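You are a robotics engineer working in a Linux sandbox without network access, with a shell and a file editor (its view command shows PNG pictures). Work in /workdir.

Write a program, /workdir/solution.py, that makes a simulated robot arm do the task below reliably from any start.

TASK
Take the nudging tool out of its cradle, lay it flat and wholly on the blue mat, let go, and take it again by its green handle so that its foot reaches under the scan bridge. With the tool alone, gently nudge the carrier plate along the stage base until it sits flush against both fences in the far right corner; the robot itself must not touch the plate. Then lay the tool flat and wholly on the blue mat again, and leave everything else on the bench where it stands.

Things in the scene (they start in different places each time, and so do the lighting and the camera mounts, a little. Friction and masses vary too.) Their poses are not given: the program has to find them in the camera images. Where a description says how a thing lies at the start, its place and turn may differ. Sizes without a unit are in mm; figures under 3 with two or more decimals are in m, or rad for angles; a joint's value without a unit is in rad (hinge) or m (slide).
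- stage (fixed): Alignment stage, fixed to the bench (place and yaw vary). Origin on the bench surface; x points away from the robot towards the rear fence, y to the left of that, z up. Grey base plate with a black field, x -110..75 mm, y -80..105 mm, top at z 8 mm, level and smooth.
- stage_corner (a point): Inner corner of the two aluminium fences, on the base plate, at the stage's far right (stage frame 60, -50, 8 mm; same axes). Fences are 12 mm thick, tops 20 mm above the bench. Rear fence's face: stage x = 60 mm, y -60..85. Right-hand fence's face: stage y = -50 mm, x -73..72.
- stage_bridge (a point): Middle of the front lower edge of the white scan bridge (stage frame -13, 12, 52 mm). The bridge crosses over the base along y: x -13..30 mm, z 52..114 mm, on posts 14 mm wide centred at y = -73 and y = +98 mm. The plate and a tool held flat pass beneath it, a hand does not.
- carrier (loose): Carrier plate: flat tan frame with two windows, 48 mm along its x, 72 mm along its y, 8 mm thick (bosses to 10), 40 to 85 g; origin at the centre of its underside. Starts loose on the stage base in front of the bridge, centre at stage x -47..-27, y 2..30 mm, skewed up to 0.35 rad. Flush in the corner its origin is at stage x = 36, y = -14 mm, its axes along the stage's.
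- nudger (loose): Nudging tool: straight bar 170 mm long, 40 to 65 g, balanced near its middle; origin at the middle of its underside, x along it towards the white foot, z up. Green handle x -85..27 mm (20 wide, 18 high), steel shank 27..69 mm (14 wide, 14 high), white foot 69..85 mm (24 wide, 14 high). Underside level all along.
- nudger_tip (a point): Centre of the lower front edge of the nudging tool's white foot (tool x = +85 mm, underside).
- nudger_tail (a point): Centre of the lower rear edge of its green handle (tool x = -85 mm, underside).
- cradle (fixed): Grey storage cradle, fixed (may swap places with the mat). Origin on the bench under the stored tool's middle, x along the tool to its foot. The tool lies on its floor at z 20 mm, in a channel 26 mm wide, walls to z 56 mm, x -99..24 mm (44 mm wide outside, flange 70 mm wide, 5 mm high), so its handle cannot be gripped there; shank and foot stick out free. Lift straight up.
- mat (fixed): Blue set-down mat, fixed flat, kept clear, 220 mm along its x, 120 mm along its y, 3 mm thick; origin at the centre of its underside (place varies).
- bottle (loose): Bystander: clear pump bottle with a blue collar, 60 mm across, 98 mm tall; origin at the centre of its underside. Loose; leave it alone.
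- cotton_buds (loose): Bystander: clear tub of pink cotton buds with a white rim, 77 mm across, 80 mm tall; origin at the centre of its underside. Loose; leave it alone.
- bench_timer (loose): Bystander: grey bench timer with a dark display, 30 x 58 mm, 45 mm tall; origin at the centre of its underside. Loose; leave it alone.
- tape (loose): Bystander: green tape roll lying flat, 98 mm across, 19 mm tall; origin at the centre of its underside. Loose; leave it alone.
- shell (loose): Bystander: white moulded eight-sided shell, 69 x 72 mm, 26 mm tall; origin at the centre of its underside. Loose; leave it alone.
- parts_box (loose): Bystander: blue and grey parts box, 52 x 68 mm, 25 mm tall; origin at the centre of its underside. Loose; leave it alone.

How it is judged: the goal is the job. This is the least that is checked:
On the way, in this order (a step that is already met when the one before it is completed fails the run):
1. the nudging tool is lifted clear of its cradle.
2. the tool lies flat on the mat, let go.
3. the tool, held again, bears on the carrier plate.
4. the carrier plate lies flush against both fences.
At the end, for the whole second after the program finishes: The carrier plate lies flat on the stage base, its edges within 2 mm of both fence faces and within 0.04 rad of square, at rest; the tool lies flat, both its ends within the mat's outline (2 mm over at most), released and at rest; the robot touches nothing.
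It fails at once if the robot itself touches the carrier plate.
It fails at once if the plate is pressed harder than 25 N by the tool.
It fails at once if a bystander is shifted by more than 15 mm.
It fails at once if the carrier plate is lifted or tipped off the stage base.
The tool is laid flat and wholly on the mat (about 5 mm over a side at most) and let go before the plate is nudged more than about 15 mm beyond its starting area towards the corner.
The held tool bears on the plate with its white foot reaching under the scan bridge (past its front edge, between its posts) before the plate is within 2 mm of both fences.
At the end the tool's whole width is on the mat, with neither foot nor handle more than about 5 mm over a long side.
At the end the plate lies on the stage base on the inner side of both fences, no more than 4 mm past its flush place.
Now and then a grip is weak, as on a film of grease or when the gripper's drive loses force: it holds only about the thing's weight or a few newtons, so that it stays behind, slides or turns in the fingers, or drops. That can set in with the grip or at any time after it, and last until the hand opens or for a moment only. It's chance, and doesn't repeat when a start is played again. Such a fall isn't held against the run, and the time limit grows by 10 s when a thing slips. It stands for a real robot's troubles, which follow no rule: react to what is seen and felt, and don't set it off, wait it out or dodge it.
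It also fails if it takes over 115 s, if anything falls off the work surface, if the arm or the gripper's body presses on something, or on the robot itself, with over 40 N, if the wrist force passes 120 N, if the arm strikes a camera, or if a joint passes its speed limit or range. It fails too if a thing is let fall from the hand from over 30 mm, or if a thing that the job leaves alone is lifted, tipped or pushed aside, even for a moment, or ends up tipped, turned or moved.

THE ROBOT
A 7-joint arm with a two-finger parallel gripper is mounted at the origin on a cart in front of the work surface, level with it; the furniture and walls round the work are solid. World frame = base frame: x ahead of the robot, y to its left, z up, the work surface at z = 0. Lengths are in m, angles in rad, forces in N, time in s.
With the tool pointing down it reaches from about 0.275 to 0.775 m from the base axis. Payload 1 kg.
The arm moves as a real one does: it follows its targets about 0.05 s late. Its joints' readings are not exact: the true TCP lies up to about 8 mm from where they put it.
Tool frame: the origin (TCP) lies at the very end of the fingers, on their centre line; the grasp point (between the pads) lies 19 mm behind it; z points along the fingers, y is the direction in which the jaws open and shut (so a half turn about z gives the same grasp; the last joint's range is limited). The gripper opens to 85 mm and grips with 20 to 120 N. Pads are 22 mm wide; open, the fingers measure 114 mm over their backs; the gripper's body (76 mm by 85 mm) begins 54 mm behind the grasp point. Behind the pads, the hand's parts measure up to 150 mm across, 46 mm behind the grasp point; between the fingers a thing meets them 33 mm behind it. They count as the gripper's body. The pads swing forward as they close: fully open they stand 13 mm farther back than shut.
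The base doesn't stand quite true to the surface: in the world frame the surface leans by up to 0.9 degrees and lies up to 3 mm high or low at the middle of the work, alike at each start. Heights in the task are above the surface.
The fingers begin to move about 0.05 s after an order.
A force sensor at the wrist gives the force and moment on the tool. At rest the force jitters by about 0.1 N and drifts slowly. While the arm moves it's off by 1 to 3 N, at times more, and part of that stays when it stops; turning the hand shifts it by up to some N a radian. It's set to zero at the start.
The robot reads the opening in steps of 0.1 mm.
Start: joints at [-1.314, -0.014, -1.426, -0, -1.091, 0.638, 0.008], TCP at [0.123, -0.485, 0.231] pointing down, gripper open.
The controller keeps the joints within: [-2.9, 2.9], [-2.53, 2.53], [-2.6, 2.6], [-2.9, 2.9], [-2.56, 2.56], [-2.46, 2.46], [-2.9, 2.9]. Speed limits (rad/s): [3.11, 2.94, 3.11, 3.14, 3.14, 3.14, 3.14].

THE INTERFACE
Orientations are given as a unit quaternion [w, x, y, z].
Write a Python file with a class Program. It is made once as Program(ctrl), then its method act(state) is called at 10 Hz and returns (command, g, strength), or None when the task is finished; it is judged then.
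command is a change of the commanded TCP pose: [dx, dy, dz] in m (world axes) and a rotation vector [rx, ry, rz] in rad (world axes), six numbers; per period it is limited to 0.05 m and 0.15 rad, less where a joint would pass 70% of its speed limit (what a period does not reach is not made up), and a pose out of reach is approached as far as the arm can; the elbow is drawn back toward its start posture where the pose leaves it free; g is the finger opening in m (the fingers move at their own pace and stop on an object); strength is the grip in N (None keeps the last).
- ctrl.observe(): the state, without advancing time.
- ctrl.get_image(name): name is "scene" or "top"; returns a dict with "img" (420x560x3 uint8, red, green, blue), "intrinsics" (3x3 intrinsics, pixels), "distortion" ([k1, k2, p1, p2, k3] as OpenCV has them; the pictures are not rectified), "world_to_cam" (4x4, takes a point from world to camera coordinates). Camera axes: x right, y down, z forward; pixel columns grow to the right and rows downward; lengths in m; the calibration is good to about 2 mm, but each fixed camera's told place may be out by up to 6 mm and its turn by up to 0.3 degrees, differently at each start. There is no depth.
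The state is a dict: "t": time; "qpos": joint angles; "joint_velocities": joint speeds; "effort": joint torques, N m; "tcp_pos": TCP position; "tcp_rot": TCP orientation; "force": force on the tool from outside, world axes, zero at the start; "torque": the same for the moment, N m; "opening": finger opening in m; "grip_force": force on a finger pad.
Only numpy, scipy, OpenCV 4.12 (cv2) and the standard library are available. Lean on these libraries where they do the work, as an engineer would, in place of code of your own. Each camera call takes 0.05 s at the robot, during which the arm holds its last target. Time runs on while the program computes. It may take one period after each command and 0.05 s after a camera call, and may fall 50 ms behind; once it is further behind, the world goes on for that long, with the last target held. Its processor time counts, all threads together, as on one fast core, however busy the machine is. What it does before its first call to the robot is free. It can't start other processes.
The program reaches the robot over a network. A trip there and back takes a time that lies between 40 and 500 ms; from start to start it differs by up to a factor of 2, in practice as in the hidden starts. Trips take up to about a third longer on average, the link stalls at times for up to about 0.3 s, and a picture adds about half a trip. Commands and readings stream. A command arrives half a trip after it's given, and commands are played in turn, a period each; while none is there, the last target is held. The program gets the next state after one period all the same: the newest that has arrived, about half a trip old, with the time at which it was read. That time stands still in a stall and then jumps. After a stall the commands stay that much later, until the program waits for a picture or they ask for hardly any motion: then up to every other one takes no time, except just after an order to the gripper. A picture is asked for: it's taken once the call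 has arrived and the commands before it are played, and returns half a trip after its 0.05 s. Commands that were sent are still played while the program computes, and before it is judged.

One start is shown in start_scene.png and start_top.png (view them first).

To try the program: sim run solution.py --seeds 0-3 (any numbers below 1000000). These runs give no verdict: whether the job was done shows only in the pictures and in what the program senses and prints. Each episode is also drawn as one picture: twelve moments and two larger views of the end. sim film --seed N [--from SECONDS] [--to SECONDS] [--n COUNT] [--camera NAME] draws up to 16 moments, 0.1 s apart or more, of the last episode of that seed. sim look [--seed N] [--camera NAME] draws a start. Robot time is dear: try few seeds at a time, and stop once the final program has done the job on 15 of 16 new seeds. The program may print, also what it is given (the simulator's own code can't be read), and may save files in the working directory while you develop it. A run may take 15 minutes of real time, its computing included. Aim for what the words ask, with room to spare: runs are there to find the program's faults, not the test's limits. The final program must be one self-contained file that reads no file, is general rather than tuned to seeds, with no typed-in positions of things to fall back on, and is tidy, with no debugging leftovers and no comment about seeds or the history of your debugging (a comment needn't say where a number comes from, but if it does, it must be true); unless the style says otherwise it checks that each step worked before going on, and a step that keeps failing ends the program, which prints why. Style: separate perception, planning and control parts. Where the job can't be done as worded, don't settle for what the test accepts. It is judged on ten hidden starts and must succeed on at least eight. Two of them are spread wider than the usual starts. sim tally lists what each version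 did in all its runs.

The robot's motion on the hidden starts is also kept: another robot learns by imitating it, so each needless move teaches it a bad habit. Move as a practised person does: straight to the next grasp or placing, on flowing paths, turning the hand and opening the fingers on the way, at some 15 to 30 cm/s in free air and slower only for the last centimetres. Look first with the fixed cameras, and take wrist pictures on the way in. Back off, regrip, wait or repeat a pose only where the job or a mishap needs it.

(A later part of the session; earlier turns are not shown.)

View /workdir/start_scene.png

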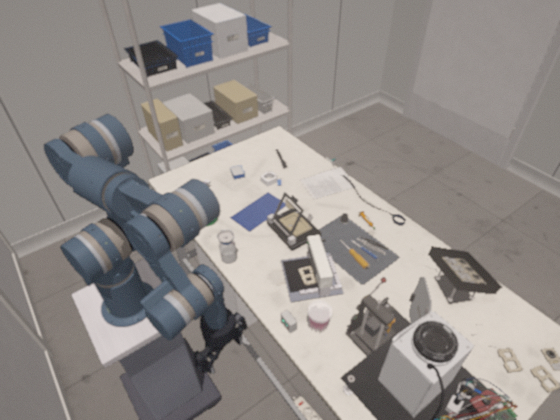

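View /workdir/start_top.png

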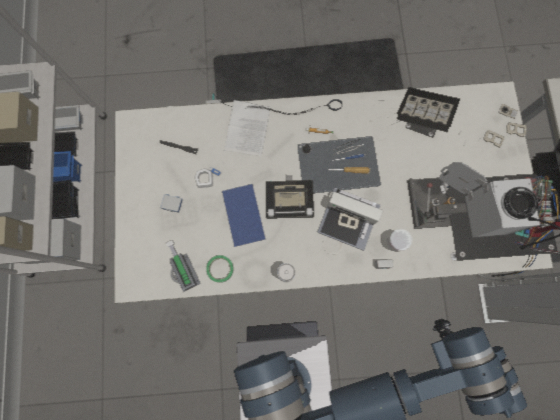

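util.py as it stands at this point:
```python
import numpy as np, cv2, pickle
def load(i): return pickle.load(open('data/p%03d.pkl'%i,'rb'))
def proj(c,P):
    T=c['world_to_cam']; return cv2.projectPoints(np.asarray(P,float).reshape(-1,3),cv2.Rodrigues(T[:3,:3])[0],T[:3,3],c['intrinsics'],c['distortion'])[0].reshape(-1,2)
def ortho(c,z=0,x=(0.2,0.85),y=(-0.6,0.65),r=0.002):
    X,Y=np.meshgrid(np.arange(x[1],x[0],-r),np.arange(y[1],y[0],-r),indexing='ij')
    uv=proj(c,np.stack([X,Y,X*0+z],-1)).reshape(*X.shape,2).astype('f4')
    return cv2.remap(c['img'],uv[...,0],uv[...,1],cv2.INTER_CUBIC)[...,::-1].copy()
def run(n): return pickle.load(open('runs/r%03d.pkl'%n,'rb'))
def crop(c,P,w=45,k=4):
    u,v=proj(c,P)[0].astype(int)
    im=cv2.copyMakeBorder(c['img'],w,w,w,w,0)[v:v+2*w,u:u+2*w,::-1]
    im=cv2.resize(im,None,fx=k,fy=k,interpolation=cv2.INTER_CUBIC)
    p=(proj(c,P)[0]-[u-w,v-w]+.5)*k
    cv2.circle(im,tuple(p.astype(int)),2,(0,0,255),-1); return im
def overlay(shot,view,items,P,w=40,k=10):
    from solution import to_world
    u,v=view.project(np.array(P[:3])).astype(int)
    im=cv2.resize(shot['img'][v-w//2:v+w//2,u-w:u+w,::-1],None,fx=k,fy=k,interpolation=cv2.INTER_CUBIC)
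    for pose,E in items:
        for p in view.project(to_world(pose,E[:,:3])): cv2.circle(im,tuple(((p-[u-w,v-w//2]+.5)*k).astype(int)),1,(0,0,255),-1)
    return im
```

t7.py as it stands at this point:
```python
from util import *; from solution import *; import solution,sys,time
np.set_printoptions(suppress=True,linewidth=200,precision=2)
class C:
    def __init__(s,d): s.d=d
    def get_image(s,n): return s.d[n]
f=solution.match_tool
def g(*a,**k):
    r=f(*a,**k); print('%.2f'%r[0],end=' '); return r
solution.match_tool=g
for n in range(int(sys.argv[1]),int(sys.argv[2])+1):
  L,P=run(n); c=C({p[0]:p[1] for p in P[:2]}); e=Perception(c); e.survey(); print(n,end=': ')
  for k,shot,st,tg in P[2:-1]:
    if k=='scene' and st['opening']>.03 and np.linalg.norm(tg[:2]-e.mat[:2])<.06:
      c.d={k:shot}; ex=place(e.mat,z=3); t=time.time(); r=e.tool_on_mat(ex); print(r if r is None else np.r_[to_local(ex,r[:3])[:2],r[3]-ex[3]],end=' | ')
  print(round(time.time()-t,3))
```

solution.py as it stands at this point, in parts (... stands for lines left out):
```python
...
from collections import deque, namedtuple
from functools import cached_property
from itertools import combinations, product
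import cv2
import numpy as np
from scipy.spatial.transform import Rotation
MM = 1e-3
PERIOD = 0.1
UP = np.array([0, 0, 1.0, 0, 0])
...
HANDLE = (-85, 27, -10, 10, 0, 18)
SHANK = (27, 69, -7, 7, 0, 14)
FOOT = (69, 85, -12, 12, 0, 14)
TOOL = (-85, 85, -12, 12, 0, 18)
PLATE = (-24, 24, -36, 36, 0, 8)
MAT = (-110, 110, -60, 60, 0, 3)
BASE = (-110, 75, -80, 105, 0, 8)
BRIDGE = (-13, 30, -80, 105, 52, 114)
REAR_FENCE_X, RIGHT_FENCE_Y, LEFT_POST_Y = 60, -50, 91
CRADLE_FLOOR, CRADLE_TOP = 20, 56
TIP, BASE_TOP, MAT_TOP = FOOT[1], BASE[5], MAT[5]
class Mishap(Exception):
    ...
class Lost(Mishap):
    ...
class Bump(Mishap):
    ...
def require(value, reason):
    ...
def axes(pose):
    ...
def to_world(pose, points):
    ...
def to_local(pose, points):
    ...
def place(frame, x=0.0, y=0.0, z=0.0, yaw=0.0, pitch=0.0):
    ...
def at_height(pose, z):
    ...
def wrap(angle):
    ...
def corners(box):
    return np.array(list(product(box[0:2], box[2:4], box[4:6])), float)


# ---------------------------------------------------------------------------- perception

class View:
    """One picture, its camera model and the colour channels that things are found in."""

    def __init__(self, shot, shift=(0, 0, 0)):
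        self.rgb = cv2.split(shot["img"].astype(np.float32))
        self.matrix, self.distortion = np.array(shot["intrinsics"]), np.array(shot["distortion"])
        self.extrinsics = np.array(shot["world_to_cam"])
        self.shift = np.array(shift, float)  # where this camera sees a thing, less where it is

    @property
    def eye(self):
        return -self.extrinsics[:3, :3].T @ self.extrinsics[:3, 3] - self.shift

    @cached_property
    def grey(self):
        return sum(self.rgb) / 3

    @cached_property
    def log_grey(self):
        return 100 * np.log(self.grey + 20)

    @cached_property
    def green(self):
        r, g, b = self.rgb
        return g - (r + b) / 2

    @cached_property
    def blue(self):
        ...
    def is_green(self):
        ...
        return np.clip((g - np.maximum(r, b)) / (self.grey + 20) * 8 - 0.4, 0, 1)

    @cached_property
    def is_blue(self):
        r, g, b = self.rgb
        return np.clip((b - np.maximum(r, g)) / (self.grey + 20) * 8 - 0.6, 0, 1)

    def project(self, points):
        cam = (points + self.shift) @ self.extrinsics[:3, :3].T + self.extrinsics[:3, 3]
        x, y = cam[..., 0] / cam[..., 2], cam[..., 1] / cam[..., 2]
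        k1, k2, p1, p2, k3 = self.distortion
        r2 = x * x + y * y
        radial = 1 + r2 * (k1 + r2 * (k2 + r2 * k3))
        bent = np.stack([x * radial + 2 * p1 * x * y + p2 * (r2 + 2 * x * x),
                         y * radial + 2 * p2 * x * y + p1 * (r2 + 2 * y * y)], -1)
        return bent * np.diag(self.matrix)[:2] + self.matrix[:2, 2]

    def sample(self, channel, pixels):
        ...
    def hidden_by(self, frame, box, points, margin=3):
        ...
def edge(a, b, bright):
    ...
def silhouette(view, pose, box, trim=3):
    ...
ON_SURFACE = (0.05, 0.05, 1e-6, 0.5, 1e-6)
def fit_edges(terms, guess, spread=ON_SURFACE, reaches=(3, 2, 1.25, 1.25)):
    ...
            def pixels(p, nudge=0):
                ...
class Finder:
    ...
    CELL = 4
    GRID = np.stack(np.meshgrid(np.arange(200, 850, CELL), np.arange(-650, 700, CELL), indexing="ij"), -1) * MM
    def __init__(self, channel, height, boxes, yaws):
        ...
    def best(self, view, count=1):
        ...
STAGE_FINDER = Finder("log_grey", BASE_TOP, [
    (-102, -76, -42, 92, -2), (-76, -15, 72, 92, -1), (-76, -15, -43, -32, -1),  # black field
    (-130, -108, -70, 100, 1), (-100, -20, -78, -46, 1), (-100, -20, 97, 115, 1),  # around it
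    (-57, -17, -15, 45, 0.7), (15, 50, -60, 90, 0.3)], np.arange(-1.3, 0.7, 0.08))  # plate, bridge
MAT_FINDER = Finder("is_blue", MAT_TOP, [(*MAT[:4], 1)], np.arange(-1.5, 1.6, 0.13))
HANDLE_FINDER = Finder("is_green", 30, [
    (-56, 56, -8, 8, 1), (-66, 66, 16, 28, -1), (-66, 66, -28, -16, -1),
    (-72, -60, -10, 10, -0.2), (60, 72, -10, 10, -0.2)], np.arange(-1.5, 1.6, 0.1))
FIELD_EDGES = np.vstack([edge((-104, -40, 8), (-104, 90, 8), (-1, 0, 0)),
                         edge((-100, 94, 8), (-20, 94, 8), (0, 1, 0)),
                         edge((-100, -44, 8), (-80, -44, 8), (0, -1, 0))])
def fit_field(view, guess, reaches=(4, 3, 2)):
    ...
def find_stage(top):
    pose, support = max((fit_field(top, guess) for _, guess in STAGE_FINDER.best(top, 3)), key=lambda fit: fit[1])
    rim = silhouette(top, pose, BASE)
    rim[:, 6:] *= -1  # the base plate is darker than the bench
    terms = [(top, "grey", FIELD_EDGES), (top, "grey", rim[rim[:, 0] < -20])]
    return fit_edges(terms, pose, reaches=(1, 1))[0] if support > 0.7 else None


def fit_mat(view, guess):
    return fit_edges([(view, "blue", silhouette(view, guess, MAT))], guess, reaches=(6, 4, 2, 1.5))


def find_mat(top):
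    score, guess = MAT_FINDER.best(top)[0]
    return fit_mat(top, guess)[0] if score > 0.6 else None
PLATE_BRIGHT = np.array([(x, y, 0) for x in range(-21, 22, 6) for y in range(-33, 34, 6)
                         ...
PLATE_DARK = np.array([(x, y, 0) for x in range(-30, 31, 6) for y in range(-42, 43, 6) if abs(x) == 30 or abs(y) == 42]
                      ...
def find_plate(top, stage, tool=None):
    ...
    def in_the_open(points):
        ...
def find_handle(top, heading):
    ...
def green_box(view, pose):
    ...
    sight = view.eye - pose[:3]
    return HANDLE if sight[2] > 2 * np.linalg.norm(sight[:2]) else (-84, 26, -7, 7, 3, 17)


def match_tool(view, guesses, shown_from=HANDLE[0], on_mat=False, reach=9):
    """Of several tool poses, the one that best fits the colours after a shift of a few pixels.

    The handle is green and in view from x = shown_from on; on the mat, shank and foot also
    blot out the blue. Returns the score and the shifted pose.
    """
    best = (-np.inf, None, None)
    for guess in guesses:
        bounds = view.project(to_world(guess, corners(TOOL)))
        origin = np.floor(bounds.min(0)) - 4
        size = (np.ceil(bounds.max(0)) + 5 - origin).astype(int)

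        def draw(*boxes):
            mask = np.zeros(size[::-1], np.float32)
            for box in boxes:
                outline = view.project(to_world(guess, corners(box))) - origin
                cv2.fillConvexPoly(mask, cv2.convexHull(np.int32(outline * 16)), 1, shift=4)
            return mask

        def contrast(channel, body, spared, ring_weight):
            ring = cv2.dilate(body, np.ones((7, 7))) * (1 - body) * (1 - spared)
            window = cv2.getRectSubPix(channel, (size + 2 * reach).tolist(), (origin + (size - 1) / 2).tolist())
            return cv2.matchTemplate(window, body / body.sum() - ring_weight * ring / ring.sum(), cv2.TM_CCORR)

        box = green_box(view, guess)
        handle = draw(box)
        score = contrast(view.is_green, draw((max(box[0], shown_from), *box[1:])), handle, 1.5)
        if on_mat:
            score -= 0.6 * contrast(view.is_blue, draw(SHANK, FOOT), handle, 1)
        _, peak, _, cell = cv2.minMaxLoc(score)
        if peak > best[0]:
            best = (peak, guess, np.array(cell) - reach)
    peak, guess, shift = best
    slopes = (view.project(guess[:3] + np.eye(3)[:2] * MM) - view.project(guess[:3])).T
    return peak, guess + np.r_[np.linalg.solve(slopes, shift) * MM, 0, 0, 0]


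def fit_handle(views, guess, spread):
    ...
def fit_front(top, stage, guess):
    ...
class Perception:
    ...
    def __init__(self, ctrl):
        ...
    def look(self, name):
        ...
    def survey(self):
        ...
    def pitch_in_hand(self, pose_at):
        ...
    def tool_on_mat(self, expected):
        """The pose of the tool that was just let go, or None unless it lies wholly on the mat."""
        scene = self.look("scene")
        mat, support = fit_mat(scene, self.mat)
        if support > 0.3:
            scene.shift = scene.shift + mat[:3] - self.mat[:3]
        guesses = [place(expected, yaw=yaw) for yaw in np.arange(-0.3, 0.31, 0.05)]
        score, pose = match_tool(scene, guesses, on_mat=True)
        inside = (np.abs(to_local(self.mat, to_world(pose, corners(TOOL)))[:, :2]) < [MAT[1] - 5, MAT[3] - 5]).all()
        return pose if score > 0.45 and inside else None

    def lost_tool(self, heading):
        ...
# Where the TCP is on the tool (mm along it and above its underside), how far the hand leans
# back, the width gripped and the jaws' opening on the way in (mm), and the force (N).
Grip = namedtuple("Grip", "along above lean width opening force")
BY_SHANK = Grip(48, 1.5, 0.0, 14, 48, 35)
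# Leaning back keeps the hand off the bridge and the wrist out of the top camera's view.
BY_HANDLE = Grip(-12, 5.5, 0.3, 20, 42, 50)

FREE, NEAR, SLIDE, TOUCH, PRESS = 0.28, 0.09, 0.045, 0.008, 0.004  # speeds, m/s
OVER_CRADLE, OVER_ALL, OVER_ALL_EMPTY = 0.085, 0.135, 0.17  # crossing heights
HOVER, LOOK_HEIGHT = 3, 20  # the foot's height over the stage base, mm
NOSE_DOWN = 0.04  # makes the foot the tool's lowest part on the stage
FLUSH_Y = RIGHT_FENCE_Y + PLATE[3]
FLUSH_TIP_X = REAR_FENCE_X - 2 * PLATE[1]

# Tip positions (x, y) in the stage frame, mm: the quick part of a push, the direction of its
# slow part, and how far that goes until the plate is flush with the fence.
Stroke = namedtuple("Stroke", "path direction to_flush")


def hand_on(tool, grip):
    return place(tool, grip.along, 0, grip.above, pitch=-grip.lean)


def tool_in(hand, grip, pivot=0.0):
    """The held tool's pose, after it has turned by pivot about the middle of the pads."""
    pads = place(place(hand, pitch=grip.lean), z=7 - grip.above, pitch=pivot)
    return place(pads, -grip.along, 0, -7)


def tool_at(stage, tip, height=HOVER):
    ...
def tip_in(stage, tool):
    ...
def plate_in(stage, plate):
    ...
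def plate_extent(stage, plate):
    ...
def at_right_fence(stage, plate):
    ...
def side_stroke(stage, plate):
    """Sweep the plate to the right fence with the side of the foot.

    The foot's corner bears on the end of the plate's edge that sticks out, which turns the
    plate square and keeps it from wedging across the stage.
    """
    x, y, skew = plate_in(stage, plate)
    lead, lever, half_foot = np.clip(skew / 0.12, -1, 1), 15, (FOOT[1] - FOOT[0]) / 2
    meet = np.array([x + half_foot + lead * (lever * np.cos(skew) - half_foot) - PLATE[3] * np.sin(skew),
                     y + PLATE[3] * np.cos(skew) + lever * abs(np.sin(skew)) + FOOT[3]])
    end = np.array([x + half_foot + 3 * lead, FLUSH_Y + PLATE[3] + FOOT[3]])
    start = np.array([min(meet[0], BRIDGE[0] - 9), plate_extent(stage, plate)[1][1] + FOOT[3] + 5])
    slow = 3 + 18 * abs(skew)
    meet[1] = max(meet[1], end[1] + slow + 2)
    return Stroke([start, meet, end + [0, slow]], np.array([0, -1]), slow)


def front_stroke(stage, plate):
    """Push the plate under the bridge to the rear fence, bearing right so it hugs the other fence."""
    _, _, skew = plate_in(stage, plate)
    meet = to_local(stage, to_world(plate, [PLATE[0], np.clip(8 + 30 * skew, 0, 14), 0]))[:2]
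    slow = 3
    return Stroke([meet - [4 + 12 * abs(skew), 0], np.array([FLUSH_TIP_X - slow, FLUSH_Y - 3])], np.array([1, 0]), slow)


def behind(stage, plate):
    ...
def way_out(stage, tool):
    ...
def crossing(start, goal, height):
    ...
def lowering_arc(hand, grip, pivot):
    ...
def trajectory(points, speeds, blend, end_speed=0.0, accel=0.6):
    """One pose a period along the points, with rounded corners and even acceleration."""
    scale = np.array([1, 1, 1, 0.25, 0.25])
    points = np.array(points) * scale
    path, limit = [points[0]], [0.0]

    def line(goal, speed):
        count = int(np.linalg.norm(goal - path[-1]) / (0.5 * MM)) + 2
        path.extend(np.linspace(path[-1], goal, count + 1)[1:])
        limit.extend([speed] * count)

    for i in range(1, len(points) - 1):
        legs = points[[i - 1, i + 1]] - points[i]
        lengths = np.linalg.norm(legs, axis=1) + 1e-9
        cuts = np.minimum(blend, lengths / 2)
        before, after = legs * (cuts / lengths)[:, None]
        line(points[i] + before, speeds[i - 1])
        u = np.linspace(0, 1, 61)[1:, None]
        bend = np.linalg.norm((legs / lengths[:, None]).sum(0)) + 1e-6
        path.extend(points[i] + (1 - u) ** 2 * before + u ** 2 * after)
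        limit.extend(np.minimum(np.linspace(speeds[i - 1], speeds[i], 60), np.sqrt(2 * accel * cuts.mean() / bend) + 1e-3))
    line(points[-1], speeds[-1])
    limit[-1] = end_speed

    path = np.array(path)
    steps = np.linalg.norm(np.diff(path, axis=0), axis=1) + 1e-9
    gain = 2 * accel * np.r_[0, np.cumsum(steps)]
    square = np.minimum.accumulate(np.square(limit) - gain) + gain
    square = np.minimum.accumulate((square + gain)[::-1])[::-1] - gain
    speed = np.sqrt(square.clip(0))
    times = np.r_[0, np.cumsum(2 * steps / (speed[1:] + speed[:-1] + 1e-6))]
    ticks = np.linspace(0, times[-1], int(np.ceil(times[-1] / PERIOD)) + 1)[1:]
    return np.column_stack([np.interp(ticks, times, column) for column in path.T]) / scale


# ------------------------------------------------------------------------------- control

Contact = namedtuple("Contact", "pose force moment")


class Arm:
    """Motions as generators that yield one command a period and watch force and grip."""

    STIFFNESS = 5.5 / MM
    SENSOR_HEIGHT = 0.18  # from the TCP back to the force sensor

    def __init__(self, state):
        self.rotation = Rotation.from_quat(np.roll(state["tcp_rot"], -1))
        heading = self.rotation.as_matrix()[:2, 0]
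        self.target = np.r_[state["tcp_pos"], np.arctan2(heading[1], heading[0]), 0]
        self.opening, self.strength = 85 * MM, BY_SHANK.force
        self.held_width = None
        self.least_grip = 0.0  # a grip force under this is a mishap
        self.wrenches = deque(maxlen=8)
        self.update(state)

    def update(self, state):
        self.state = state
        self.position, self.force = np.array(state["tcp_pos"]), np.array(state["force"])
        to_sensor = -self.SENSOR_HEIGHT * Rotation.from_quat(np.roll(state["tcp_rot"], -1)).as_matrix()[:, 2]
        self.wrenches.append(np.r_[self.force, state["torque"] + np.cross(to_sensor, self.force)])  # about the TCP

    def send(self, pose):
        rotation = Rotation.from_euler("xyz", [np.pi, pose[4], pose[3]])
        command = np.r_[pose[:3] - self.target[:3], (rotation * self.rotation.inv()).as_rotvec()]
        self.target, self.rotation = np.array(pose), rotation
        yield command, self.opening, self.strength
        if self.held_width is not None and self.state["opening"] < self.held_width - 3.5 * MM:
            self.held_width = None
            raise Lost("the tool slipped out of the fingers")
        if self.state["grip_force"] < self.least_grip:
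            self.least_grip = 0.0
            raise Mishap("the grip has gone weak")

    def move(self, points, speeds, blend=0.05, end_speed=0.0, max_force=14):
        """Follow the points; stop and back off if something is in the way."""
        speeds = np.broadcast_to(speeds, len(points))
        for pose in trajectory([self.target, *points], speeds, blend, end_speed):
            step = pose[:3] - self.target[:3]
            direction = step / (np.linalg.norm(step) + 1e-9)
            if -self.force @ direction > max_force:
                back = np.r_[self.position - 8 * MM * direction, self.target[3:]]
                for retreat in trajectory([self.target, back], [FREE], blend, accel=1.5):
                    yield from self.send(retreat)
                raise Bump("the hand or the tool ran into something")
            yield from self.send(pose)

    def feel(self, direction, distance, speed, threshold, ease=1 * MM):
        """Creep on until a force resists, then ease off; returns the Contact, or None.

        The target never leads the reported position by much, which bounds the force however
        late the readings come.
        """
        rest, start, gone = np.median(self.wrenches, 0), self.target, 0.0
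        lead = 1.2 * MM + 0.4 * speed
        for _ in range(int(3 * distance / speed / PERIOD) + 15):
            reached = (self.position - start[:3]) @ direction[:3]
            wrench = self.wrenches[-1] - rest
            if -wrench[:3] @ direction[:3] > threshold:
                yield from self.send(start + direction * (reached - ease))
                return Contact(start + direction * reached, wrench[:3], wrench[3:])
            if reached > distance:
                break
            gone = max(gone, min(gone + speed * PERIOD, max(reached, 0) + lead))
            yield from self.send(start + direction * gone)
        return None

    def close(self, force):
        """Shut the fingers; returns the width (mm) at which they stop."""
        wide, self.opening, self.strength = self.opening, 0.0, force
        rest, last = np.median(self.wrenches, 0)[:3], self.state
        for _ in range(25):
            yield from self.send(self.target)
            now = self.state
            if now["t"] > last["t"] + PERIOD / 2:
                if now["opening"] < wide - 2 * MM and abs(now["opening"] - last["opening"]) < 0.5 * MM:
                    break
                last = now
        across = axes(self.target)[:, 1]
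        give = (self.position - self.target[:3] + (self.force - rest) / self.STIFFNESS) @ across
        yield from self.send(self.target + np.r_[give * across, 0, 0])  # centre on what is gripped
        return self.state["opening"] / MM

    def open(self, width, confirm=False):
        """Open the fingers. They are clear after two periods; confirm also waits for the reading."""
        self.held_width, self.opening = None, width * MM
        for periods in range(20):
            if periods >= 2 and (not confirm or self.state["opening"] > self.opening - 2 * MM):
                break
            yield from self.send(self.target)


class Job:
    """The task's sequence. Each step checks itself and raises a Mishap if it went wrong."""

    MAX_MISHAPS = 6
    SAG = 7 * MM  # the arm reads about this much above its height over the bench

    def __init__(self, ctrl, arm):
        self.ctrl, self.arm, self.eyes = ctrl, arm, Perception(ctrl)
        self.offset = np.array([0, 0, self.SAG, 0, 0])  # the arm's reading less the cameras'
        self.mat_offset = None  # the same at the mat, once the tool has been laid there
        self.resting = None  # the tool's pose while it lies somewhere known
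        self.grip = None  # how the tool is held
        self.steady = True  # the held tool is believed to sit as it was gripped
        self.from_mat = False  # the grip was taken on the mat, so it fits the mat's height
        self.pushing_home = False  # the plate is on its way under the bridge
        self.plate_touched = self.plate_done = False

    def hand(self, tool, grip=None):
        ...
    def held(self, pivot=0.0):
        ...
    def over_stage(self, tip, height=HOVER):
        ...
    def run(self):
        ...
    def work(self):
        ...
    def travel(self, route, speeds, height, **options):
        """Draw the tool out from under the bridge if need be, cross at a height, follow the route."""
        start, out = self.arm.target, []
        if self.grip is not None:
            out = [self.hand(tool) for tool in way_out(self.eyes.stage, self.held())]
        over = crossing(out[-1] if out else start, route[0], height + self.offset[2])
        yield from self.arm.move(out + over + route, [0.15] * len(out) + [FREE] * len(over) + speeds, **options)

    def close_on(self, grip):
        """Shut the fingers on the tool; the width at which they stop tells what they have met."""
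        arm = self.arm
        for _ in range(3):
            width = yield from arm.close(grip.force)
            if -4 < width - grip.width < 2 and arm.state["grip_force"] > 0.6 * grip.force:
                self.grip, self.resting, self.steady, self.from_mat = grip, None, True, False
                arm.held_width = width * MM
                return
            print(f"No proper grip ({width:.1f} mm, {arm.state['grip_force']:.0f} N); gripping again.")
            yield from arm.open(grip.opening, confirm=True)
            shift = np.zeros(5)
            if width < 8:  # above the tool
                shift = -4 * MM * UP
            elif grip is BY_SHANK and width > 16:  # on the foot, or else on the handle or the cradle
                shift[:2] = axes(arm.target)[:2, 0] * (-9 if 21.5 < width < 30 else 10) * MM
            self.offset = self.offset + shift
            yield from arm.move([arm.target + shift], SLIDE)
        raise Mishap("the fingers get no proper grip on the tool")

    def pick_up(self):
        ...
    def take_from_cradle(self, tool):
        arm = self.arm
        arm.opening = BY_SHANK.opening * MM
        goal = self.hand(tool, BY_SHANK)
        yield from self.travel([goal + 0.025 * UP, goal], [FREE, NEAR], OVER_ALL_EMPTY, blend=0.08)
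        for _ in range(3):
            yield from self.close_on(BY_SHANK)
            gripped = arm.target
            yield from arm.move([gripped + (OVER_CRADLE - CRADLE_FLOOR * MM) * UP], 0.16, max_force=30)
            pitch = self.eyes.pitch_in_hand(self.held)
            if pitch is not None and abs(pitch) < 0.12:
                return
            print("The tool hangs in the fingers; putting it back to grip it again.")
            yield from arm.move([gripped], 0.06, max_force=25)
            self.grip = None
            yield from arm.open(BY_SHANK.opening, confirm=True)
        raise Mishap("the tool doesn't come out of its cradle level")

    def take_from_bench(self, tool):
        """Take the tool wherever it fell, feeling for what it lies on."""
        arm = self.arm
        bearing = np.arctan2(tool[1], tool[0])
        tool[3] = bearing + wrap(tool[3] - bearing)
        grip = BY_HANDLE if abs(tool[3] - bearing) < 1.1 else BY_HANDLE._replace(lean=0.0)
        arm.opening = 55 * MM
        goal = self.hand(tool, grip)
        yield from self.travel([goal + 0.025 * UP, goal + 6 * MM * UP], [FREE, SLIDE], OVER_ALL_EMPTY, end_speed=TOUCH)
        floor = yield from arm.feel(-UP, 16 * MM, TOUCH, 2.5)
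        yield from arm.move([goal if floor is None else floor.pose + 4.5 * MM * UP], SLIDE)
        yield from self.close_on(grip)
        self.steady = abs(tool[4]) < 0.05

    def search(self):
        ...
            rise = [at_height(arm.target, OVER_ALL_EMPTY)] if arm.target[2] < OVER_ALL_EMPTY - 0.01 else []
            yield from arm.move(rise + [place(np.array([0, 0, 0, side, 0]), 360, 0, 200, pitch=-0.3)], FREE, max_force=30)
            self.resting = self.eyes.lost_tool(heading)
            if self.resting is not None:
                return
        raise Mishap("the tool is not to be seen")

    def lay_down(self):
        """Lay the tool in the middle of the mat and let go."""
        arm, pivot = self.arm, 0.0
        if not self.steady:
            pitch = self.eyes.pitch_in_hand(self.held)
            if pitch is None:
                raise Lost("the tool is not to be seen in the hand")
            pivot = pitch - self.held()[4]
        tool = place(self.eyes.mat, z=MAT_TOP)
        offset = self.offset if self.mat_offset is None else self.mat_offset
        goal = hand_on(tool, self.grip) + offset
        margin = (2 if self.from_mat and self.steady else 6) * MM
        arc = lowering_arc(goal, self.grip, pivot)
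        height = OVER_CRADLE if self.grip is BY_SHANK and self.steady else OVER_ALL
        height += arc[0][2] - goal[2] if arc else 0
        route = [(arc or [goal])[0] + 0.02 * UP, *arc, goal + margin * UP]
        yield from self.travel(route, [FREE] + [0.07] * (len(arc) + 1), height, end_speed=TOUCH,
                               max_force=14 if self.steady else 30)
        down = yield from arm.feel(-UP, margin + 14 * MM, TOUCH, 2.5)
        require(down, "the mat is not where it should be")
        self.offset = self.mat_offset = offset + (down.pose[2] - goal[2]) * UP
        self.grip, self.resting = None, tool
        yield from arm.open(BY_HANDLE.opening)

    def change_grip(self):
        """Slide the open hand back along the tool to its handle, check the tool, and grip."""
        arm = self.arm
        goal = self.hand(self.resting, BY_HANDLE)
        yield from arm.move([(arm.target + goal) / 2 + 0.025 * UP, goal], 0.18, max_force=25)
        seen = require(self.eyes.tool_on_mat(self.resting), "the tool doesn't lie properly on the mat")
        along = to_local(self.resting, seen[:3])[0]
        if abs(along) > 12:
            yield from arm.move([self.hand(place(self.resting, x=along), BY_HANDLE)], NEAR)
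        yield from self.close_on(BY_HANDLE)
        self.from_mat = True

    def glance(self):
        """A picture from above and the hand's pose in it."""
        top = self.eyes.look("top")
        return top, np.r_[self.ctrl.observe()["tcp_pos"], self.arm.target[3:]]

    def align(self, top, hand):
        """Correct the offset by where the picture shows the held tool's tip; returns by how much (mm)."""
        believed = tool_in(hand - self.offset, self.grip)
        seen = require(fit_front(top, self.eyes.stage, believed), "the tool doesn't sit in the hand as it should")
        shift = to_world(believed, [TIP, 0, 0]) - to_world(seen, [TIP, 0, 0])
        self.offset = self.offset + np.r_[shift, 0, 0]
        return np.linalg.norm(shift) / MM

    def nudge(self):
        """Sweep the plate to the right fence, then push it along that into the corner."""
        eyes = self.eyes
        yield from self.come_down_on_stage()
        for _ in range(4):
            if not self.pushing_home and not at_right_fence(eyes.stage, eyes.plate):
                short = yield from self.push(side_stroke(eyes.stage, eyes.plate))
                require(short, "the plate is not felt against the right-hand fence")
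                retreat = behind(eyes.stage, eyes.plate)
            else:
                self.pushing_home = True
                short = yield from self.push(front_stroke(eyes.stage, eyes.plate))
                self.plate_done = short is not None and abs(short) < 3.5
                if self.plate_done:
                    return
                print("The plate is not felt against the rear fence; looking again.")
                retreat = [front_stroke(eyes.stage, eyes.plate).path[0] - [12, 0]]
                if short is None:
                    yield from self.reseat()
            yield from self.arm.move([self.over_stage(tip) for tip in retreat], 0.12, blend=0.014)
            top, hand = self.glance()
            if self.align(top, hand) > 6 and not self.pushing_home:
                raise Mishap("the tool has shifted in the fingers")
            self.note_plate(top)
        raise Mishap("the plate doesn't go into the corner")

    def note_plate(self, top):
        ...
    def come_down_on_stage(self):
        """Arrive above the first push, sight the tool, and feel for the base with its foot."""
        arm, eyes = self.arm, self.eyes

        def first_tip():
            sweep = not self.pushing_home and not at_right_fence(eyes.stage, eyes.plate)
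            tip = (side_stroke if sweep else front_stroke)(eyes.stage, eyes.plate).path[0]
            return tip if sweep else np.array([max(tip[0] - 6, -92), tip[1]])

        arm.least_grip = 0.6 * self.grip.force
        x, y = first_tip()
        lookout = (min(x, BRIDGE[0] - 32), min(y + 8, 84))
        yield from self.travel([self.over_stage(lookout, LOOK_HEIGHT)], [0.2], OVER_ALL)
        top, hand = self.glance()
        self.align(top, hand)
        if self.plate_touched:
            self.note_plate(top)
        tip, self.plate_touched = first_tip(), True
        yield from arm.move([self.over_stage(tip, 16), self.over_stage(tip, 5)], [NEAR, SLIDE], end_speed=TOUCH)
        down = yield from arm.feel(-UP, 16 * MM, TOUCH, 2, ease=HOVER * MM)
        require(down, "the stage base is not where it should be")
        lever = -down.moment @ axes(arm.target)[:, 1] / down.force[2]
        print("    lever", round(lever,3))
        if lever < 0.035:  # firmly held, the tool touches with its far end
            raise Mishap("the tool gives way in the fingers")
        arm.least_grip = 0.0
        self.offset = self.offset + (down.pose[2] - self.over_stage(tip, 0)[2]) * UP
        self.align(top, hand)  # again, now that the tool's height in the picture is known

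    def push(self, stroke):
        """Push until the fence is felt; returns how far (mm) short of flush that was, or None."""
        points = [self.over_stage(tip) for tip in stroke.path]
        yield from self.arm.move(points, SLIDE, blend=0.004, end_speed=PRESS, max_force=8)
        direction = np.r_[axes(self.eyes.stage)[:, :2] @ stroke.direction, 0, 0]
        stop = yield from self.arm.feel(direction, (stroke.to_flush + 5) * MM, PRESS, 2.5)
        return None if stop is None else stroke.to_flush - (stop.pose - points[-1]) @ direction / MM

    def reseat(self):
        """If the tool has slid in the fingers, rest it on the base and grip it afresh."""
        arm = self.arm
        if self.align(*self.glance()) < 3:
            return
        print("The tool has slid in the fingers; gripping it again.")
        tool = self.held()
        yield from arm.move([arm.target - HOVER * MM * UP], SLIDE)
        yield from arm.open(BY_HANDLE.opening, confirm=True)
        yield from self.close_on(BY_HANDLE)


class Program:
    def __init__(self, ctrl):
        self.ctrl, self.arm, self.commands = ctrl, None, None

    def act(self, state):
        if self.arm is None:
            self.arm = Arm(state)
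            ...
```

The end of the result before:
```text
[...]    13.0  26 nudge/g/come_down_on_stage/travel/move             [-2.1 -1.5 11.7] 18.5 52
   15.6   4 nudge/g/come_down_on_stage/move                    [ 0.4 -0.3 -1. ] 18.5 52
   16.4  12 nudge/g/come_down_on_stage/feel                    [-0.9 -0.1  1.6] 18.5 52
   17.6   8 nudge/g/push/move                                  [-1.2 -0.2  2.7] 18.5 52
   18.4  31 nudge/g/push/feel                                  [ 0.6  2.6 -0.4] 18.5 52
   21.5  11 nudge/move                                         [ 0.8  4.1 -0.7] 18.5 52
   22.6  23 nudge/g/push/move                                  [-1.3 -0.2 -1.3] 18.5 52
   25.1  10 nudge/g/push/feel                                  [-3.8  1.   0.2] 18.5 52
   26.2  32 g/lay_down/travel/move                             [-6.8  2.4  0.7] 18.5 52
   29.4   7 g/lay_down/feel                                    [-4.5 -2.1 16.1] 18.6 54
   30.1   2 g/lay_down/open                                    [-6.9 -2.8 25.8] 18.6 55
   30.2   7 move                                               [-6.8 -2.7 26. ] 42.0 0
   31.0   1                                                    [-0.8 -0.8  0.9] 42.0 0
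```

```bash
cd /workdir; cat > t8.py <<'E'
from util import *; from solution import *; import solution,sys,time
np.set_printoptions(suppress=True,linewidth=200,precision=3)
class C:
    def __init__(s,d): s.d=d
    def get_image(s,n): return s.d[n]
ims=[]
for n in (10,11,6):
  L,P=run(n); c=C({p[0]:p[1] for p in P[:2]}); e=Perception(c); e.survey()
  for k,shot,st,tg in P[2:-1]:
    if k=='scene' and st['opening']>.03 and np.linalg.norm(tg[:2]-e.mat[:2])<.06:
      s=View(shot,e.shift[k]); m,f=fit_mat(s,e.mat); s.shift+=m[:3]-e.mat[:3]; ex=place(e.mat,z=3)
      sc,t=match_tool(s,[place(ex,yaw=y) for y in np.arange(-.3,.31,.05)],on_mat=True); print(n,m-e.mat,f,sc,to_local(ex,t[:3]),t[3]-ex[3])
      ims.append(overlay(shot,s,[(t,silhouette(s,t,FOOT)),(t,silhouette(s,t,green_box(s,t))),(e.mat,silhouette(s,e.mat,MAT))],ex,40,8))
while len(ims)%3: ims.append(ims[0]*0)
cv2.imwrite('pics/z1.png',np.vstack([np.hstack(ims[j:j+3]) for j in range(0,len(ims),3)]))
E
python3 t8.py
```

View /workdir/pics/z1.png

```text
10 [-0.006  0.002 -0.     0.035  0.   ] 0.42342342342342343 0.9293459057807922 [-6.509  0.336 -0.   ] -0.050000000000000044
10 [-0.     0.003 -0.     0.042  0.   ] 0.34684684684684686 1.135796070098877 [19.608 -1.014  0.   ] -5.551115123125783e-17
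11 [ 0.001  0.005 -0.     0.006  0.   ] 0.5855855855855856 0.7998964786529541 [-7.382  0.158 -0.   ] 0.04999999999999993
11 [ 0.002  0.005 -0.     0.01   0.   ] 0.5765765765765766 0.8872199058532715 [-22.152   0.475  -0.   ] 0.09999999999999987
11 [ 0.002  0.004 -0.     0.007  0.   ] 0.5495495495495496 1.1260143518447876 [0. 0. 0.] -5.551115123125783e-17
6 [-0.004 -0.    -0.     0.029  0.   ] 0.527027027027027 0.7475835084915161 [ 2.095 -3.559  0.   ] -5.551115123125783e-17
6 [-0.002 -0.002 -0.     0.011  0.   ] 0.2747747747747748 1.0278441905975342 [ 7.137 -0.241  0.   ] -5.551115123125783e-17
```

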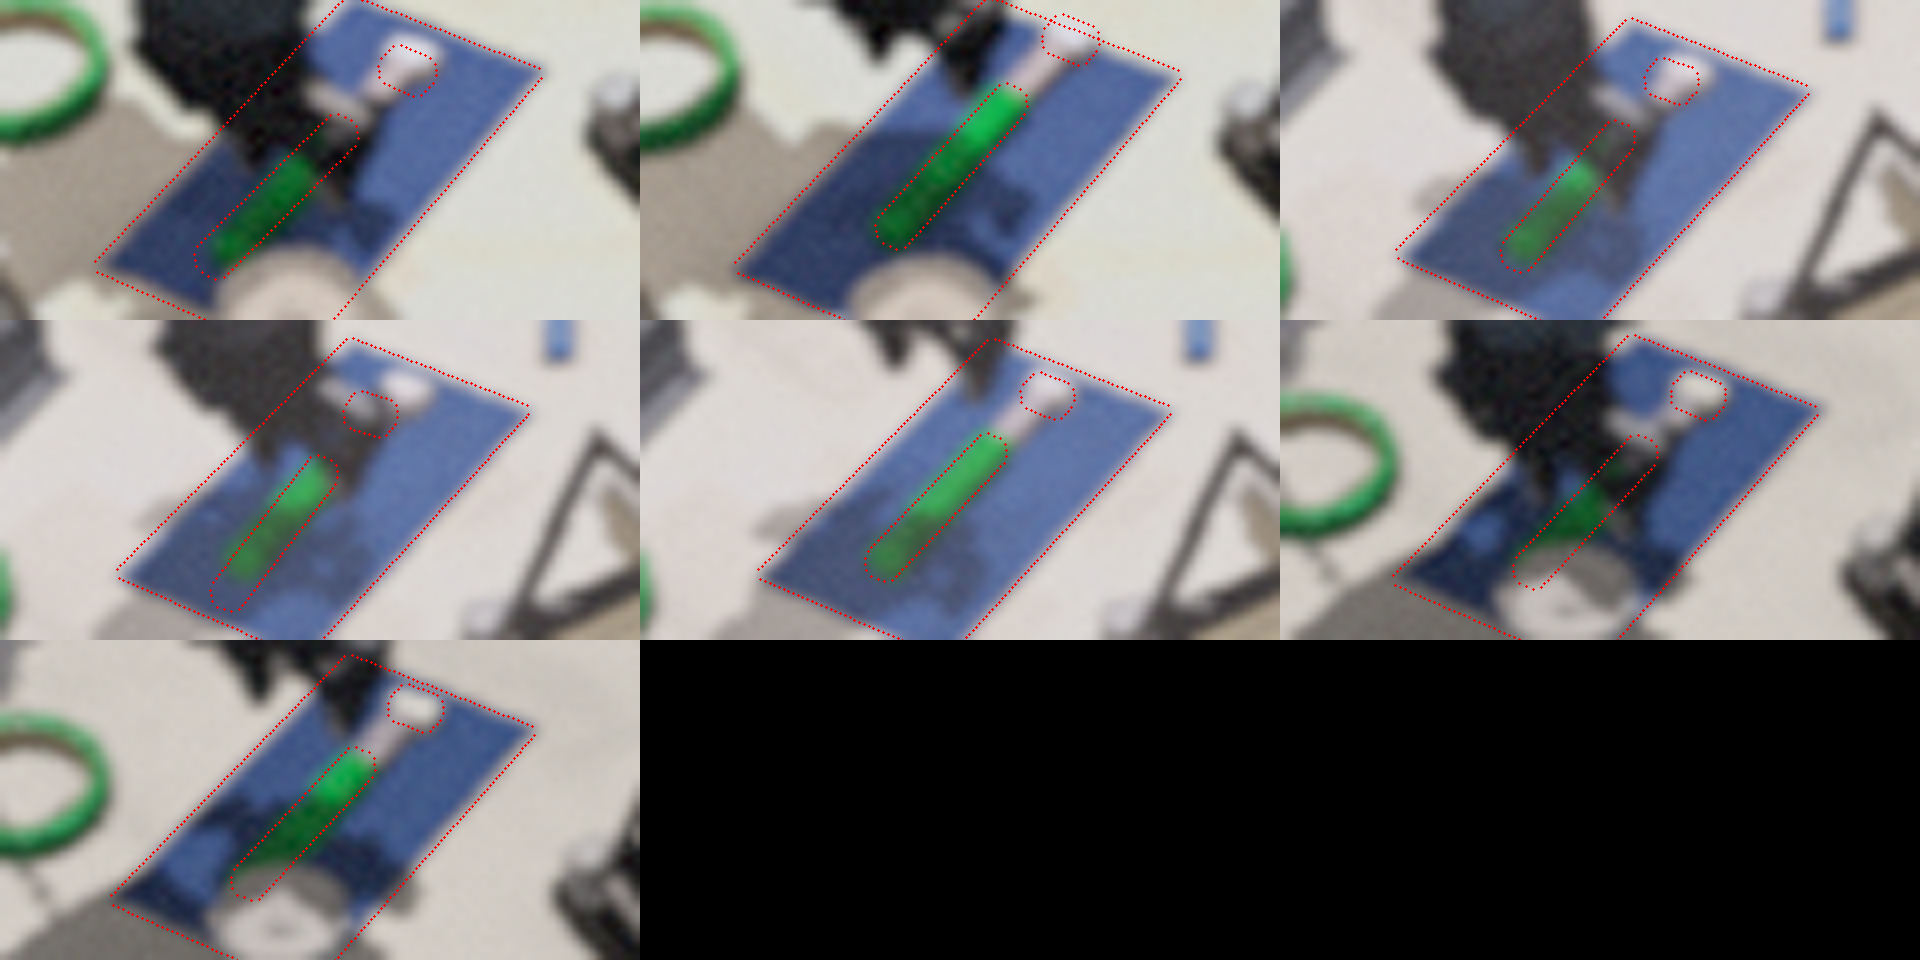

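```bash
cd /workdir; python3 - <<'E'
s=open('solution.py').read()
def rep(a,b):
    global s
    assert a in s,a
    s=s.replace(a,b)
rep('''    def project(self''','''    @cached_property
    def is_pale(self):
        bench = np.percentile(self.grey[::4, ::4], 90)
        return (1 - self.is_blue) * np.clip(self.grey / np.float32(bench) * 3 - 1.1, 0, 1)

    def project(self''')
rep("score -= 0.6 * contrast(view.is_blue, draw(SHANK, FOOT), handle, 1)","score += 0.7 * contrast(view.is_pale, draw(FOOT), draw(box, SHANK), 1)")
rep('''on the mat, shank and foot also
    blot out the blue.''','''on the mat, the pale foot shows
    as well.''')
rep('''def fit_mat(view, guess):
    return fit_edges([(view, "blue", silhouette(view, guess, MAT))], guess, reaches=(6, 4, 2, 1.5))''','''def fit_mat(view, guess, spread=ON_SURFACE):
    return fit_edges([(view, "blue", silhouette(view, guess, MAT))], guess, spread, reaches=(6, 4, 2, 1.5))''')
rep("fit_mat(scene, self.mat)","fit_mat(scene, self.mat, (0.01, 0.01, 1e-6, 1e-6, 1e-6))")
rep("if support > 0.3:\n","if support > 0.2:\n")
rep("if score > 0.45 and inside","if score > 0.4 and inside")
# bench slope
rep('''    SAG = 7 * MM  # the arm reads about this much above its height over the bench
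''','')
rep("np.array([0, 0, self.SAG, 0, 0])  # the arm's reading less the cameras'","np.zeros(5)  # the arm's reading of a pose less the cameras'")
rep('''def hand_on(tool, grip):
    return place(tool, grip.along, 0, grip.above, pitch=-grip.lean)
''','''def bench_level(pose):
    """About where the arm reads the bench's surface, as measured by touch; the job feels for the rest."""
    return (7 * MM + 0.011 * pose[1]) * UP


def hand_on(tool, grip):
    hand = place(tool, grip.along, 0, grip.above, pitch=-grip.lean)
    return hand + bench_level(hand)
''')
rep("place(place(hand, pitch=grip.lean)","place(place(hand - bench_level(hand), pitch=grip.lean)")
rep("height + self.offset[2])","height + bench_level(start)[2])")
rep("0.28, 0.09, 0.045, 0.008, 0.004","0.28, 0.09, 0.045, 0.007, 0.004")
rep('''# slow part, and how far that goes until the plate is flush with the fence.
Stroke = namedtuple("Stroke", "path direction to_flush")''','''# slow part, how far that goes until the plate is flush with the fence, and its speed.
Stroke = namedtuple("Stroke", "path direction to_flush speed")''')
rep("np.array([0, -1]), slow)","np.array([0, -1]), slow, TOUCH)")
rep("    slow = 3\n","    slow = 4\n")
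rep('''    return Stroke([meet - [4 + 12 * abs(skew), 0], np.array([FLUSH_TIP_X - slow, FLUSH_Y - 3])], np.array([1, 0]), slow)''','''    path = [meet - [4 + 12 * abs(skew), 0], np.array([FLUSH_TIP_X - slow, FLUSH_Y - 3])]
    return Stroke(path, np.array([1, 0]), slow, PRESS)''')
rep("end_speed=PRESS,","end_speed=stroke.speed,")
rep("(stroke.to_flush + 5) * MM, PRESS, 2.5)","(stroke.to_flush + 7) * MM, stroke.speed, 2.5, ease=1.5 * MM)")
a=s.index("    def lay_down"); b=s.index("    def glance")
s=s[:a]+'''    def lay_down(self):
        """Lay the tool in the middle of the mat and let go."""
        arm, pivot = self.arm, 0.0
        if not self.steady:
            pitch = self.eyes.pitch_in_hand(self.held)
            if pitch is None:
                raise Lost("the tool is not to be seen in the hand")
            pivot = pitch - self.held()[4]
        tool = place(self.eyes.mat, z=MAT_TOP)
        offset = self.offset if self.mat_offset is None else self.mat_offset
        goal = hand_on(tool, self.grip) + offset
        levelled = np.clip(pivot, -0.15, 0.3)  # the wrist takes out this much, the mat the rest
        goal[4] -= levelled
        arc = lowering_arc(goal, self.grip, pivot - levelled)
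        height = OVER_CRADLE if self.grip is BY_SHANK and self.steady else OVER_ALL
        if arc:
            height += arc[0][2] - goal[2]
            arm.strength = 20
        margin = (2 if self.from_mat and self.steady else 5) * MM
        route = [(arc or [goal])[0] + 0.02 * UP, *arc, goal + margin * UP]
        yield from self.travel(route, [FREE] + [0.07] * (len(arc) + 1), height, end_speed=TOUCH,
                               max_force=14 if self.steady else 30)
        down = yield from arm.feel(-UP, margin + 14 * MM, TOUCH, 2.5, ease=1.5 * MM)
        require(down, "the mat is not where it should be")
        if self.mat_offset is None:
            self.mat_offset = offset + (down.pose[2] - goal[2]) * UP
        self.offset, self.grip, self.resting = self.mat_offset, None, tool
        yield from arm.open(BY_HANDLE.opening)

    def change_grip(self):
        """Slide the open hand back along the tool to its handle, check the tool, and grip."""
        arm = self.arm
        goal = self.hand(self.resting, BY_HANDLE)
        yield from arm.move([(arm.target + goal) / 2 + 0.025 * UP, goal], 0.18, max_force=25)
        seen = require(self.eyes.tool_on_mat(self.resting), "the tool doesn't lie properly on the mat")
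        along = to_local(self.resting, seen[:3])[0]
        if abs(along) > 13:
            yield from arm.move([self.hand(place(self.resting, x=along), BY_HANDLE)], NEAR)
        if self.offset[2] > 4 * MM:  # too high to be the mat: the tool must have come down on one end
            floor = require((yield from arm.feel(-UP, 20 * MM, TOUCH, 2.5)), "the mat is not where it should be")
            self.offset = self.mat_offset = self.offset + (floor.pose[2] + FINGER_CLEARANCE - goal[2]) * UP
            yield from arm.move([floor.pose + FINGER_CLEARANCE * UP], SLIDE)
        yield from self.close_on(BY_HANDLE)
        self.from_mat = True

'''+s[b:]
rep("floor.pose + 4.5 * MM * UP","floor.pose + FINGER_CLEARANCE * UP")
rep("NOSE_DOWN = ","FINGER_CLEARANCE = 4.5 * MM  # open fingers reach lower as they close\nNOSE_DOWN = ")
a=s.index("    def reseat"); b=s.index("class Program")
s=s[:a]+'''    def reseat(self):
        """Rest the tool on the base, where it is, and grip it afresh."""
        arm, stage, offset = self.arm, self.eyes.stage, self.offset
        self.align(*self.glance())
        x, y, _ = tip_in(stage, self.held())
        self.offset = offset
        require(x > -10 or None, "the tool has slid in the fingers")
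        yield from arm.move([arm.target - HOVER * MM * UP], SLIDE)
        yield from arm.open(BY_HANDLE.opening, confirm=True)
        yield from arm.move([self.hand(place(stage, x - TIP, y, BASE_TOP + 1))], SLIDE)
        yield from self.close_on(BY_HANDLE)


'''+s[b:]
rep('''                if self.plate_done:
                    return
                print("The plate is not felt against the rear fence; looking again.")
                retreat = [front_stroke(eyes.stage, eyes.plate).path[0] - [12, 0]]
                if short is None:
                    yield from self.reseat()
''','''                if short is None or self.arm.state["grip_force"] < WEAK * self.grip.force:
                    print("The tool isn't held firmly; gripping it again.")
                    yield from self.reseat()
                if self.plate_done:
                    return
                print("The plate is not felt against the rear fence; looking again.")
                retreat = [front_stroke(eyes.stage, eyes.plate).path[0] - [12, 0]]
''')
rep("0.6 * self.grip.force","WEAK * self.grip.force")
rep("0.6 * grip.force","WEAK * grip.force")
rep("\nFREE, NEAR","WEAK = 0.6  # a grip with less than this share of its force is not to be trusted\n\nFREE, NEAR")
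rep('''        print("    lever", round(lever,3))\n''','')
open('solution.py','w').write(s)
E
python3 t7.py 4 11
cat >> devtail.py <<'E'
_tr(Arm,'feel',lambda s,r,*a:None if r is None else (r.force,round(float(-r.moment@axes(s.target)[:,1]/r.force[2]),3)),1)
E
cat solution.py devtail.py > dev.py; sim run dev.py --seeds 7-12 | grep -v drawn
```

```text
4: 1.05 [0.   0.   0.05] | 0.021
5: 1.03 [0.   0.   0.05] | 1.14 [0.   0.   0.05] | 0.018
6: 0.77 [ 0.  0. -0.] | 1.10 [ 0.  0. -0.] | 0.018
7: 0.94 [0.   0.   0.05] | 1.14 [ 3.01 -3.24  0.05] | 0.019
8: 1.03 [0.   0.   0.05] | 1.20 [0.   0.   0.05] | 0.018
9: 0.97 [-2.45  3.36  0.05] | 0.92 [-2.45  3.36  0.05] | 1.21 [ 4.7   3.88 -0.  ] | 0.019
10: 1.04 [ 0.  0. -0.] | 1.04 [17.68  2.46  0.05] | 0.017
11: 0.86 [-5.25 -3.55  0.05] | 0.86 [0.   0.   0.05] | 1.11 [ 0.  0. -0.] | 0.018
seed 7: ran (33.52 s, 0.28 s of it while the program computed)
  peaks (forces smoothed over 0.04 s; joint_speed as a share of its limit): {'wrist_N': 20.82, 'joint_speed': 0.31}
  printed:
        pitch_in_hand 0.065
        feel (array([-1.16, -1.75,  7.23]), -0.004)
        lay_down (array([ 0.  ,  0.  , -0.05]), 10.1)
        tool_on_mat (array([0., 0.]), 0.05)
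        feel (array([-0.47,  0.48,  2.92]), 0.093)
        come_down_on_stage (array([ 1.44, -0.31,  0.06]), array([-3.43,  0.68]), array([-39.67,  25.75,   0.23]))
        feel (array([ 0.72,  3.09, -0.74]), 0.036)
        push -2.8
        note_plate (array([-39.6 , -13.5 ,  -0.05]), array([ 1.08, -3.44,  0.06]))
        feel (array([-2.8 ,  1.15,  0.74]), 0.094)
        push 2.2
        feel (array([-3.65, -2.16, 12.33]), 0.001)
        lay_down (array([ 0.  ,  0.  , -0.05]), 30.5)
        tool_on_mat (array([0., 0.]), 0.05)
    Done: the plate is flush against both fences and the tool lies on the mat.
        saved 12
seed 8: ran (32.4 s, 0.28 s of it while the program computed)
  peaks (forces smoothed over 0.04 s; joint_speed as a share of its limit): {'wrist_N': 21.61, 'joint_speed': 0.31}
  printed:
        pitch_in_hand 0.068
        feel (array([-1.29, -0.4 ,  9.88]), -0.009)
        lay_down (array([0.  , 0.  , 1.13]), 10.9)
        tool_on_mat (array([-1.5 , -7.18]), 0.05)
        feel (array([-0.52,  0.43,  2.19]), 0.11)
        come_down_on_stage (array([ 3.64, -1.5 ,  2.28]), array([4.56, 1.44]), array([-28.27,  12.29,  -0.09]))
        feel (array([ 0.1 ,  4.34, -2.72]), 0.069)
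        push -2.1
        note_plate (array([-27.28, -14.1 ,  -0.  ]), array([ 3.18, -3.  ,  2.28]))
        feel (array([-2.73,  0.52,  0.58]), -0.005)
        push 1.2
        feel (array([-2.87, -1.72,  9.08]), 0.004)
        lay_down (array([0.  , 0.  , 1.13]), 29.2)
        tool_on_mat (array([-1.5 , -7.18]), 0.05)
    Done: the plate is flush against both fences and the tool lies on the mat.
        saved 14
seed 9: ran (40.1 s, 0.28 s of it while the program computed)
  peaks (forces smoothed over 0.04 s; joint_speed as a share of its limit): {'wrist_N': 22.85, 'joint_speed': 0.33}
  printed:
        pitch_in_hand 0.023
        feel (array([-1.01, -1.23,  8.02]), -0.008)
        lay_down (array([ 0.  ,  0.  , -0.21]), 10.5)
        tool_on_mat (array([0., 0.]), 0.05)
    Mishap 1 at 13.3 s: the grip has gone weak.
        pitch_in_hand 0.052
        feel (array([-2.03, -1.24,  6.36]), 0.061)
        lay_down (array([ 0.  ,  0.  , -0.21]), 15.9)
        tool_on_mat (array([0., 0.]), 0.05)
        feel (array([-0.14,  0.38,  2.68]), 0.072)
        come_down_on_stage (array([ 1.7 , -4.46,  0.12]), array([-2.78,  2.69]), array([-30.34,  20.4 ,  -0.21]))
        feel (array([ 0.66,  2.97, -0.52]), 0.3)
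        push -3.4
        note_plate (array([-29.95, -13.28,  -0.01]), array([ 0.95, -7.74,  0.12]))
        feel (array([-2.81,  1.48,  0.52]), 0.088)
        push 1.0
        feel (array([-3.33, -2.39, 13.87]), -0.009)
        lay_down (array([ 0.  ,  0.  , -0.21]), 36.8)
        tool_on_mat (array([7.71, 1.3 ]), 0.05)
    Done: the plate is flush against both fences and the tool lies on the mat.
        saved 15
seed 10: ran (34.86 s, 0.28 s of it while the program computed)
  peaks (forces smoothed over 0.04 s; joint_speed as a share of its limit): {'wrist_N': 21.31, 'joint_speed': 0.34}
  printed:
        pitch_in_hand 0.023
        feel (array([-1.05, -1.28,  7.96]), -0.004)
        lay_down (array([ 0.  ,  0.  , -0.43]), 10.8)
        tool_on_mat (array([0., 0.]), -0.0)
        feel (array([-0.6 ,  0.12,  2.22]), 0.129)
        come_down_on_stage (array([ 2.32, -8.  , -0.64]), array([2.75, 3.21]), array([-35.87,   4.99,   0.23]))
        feel (array([ 1.21,  2.26, -3.48]), 0.115)
        push -2.2
        note_plate (array([-35.4 , -13.87,  -0.  ]), array([  2.87, -10.13,  -0.64]))
        feel (array([-2.74,  1.38,  0.38]), 0.029)
        push 1.8
        feel (array([-0.03, -0.57,  3.6 ]), 0.004)
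        lay_down (array([ 0.  ,  0.  , -0.43]), 31.4)
        tool_on_mat (array([5.8 , 4.21]), 0.05)
    Done: the plate is flush against both fences and the tool lies on the mat.
        saved 13
seed 11: ran (36.59 s, 0.28 s of it while the program computed)
  peaks (forces smoothed over 0.04 s; joint_speed as a share of its limit): {'wrist_N': 18.59, 'joint_speed': 0.34}
  printed:
    No proper grip (18.1 mm, 34 N); gripping again.
        pitch_in_hand 0.019
        feel (array([-1.72, -0.94,  8.49]), -0.006)
        lay_down (array([ 9.58,  2.88, -0.32]), 12.0)
        tool_on_mat (array([-7.86, -0.72]), 0.05)
        feel (array([-0.28,  0.14,  2.35]), 0.099)
        come_down_on_stage (array([10.05,  1.14, -1.27]), array([ 1.25, -0.16]), array([-43.12,  28.77,  -0.27]))
        feel (array([ 1.34,  3.61, -0.08]), 0.628)
        push -1.0
        note_plate (array([-43.74, -12.19,  -0.  ]), array([ 9.13,  0.4 , -1.27]))
        feel (array([-3.87,  1.7 ,  0.75]), -0.02)
        push -0.2
        feel (array([-1.47, -1.53,  8.21]), -0.009)
        lay_down (array([ 9.58,  2.88, -0.32]), 33.3)
        tool_on_mat (array([ 2.45, -3.72]), 0.05)
    Done: the plate is flush against both fences and the tool lies on the mat.
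        saved 17
seed 12: ran (38.18 s, 0.28 s of it while the program computed)
  peaks (forces smoothed over 0.04 s; joint_speed as a share of its limit): {'wrist_N': 17.85, 'joint_speed': 0.36}
  printed:
        pitch_in_hand 0.059
        feel (array([-1.28, -0.93,  6.29]), -0.006)
        lay_down (array([ 0.  ,  0.  , -0.15]), 10.6)
        tool_on_mat (array([-8.04, -1.27]), -0.05)
    Mishap 1 at 12.6 s: the grip has gone weak.
        pitch_in_hand 0.038
        feel (array([-0.39, -0.74,  4.16]), -0.078)
        lay_down (array([ 0.  ,  0.  , -0.15]), 14.3)
        tool_on_mat (array([ 2.67, -3.7 ]), -0.0)
        feel (array([-0.62,  0.13,  2.46]), 0.102)
        come_down_on_stage (array([ 1.82, -0.23,  0.16]), array([ 1.44, -4.35]), array([-41.3 ,  27.98,  -0.02]))
        feel (array([0.81, 3.43, 0.02]), 0.547)
        push -2.9
        note_plate (array([-40.42, -13.86,  -0.  ]), array([ 1.38, -3.09,  0.16]))
        feel (array([-2.54,  1.18,  0.75]), -0.073)
        push 1.6
        feel (array([-2.41, -1.84, 12.23]), -0.012)
        lay_down (array([ 0.  ,  0.  , -0.15]), 34.9)
        tool_on_mat (array([ 2.67, -3.7 ]), 0.05)
    Done: the plate is flush against both fences and the tool lies on the mat.
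        saved 16
6 run
```

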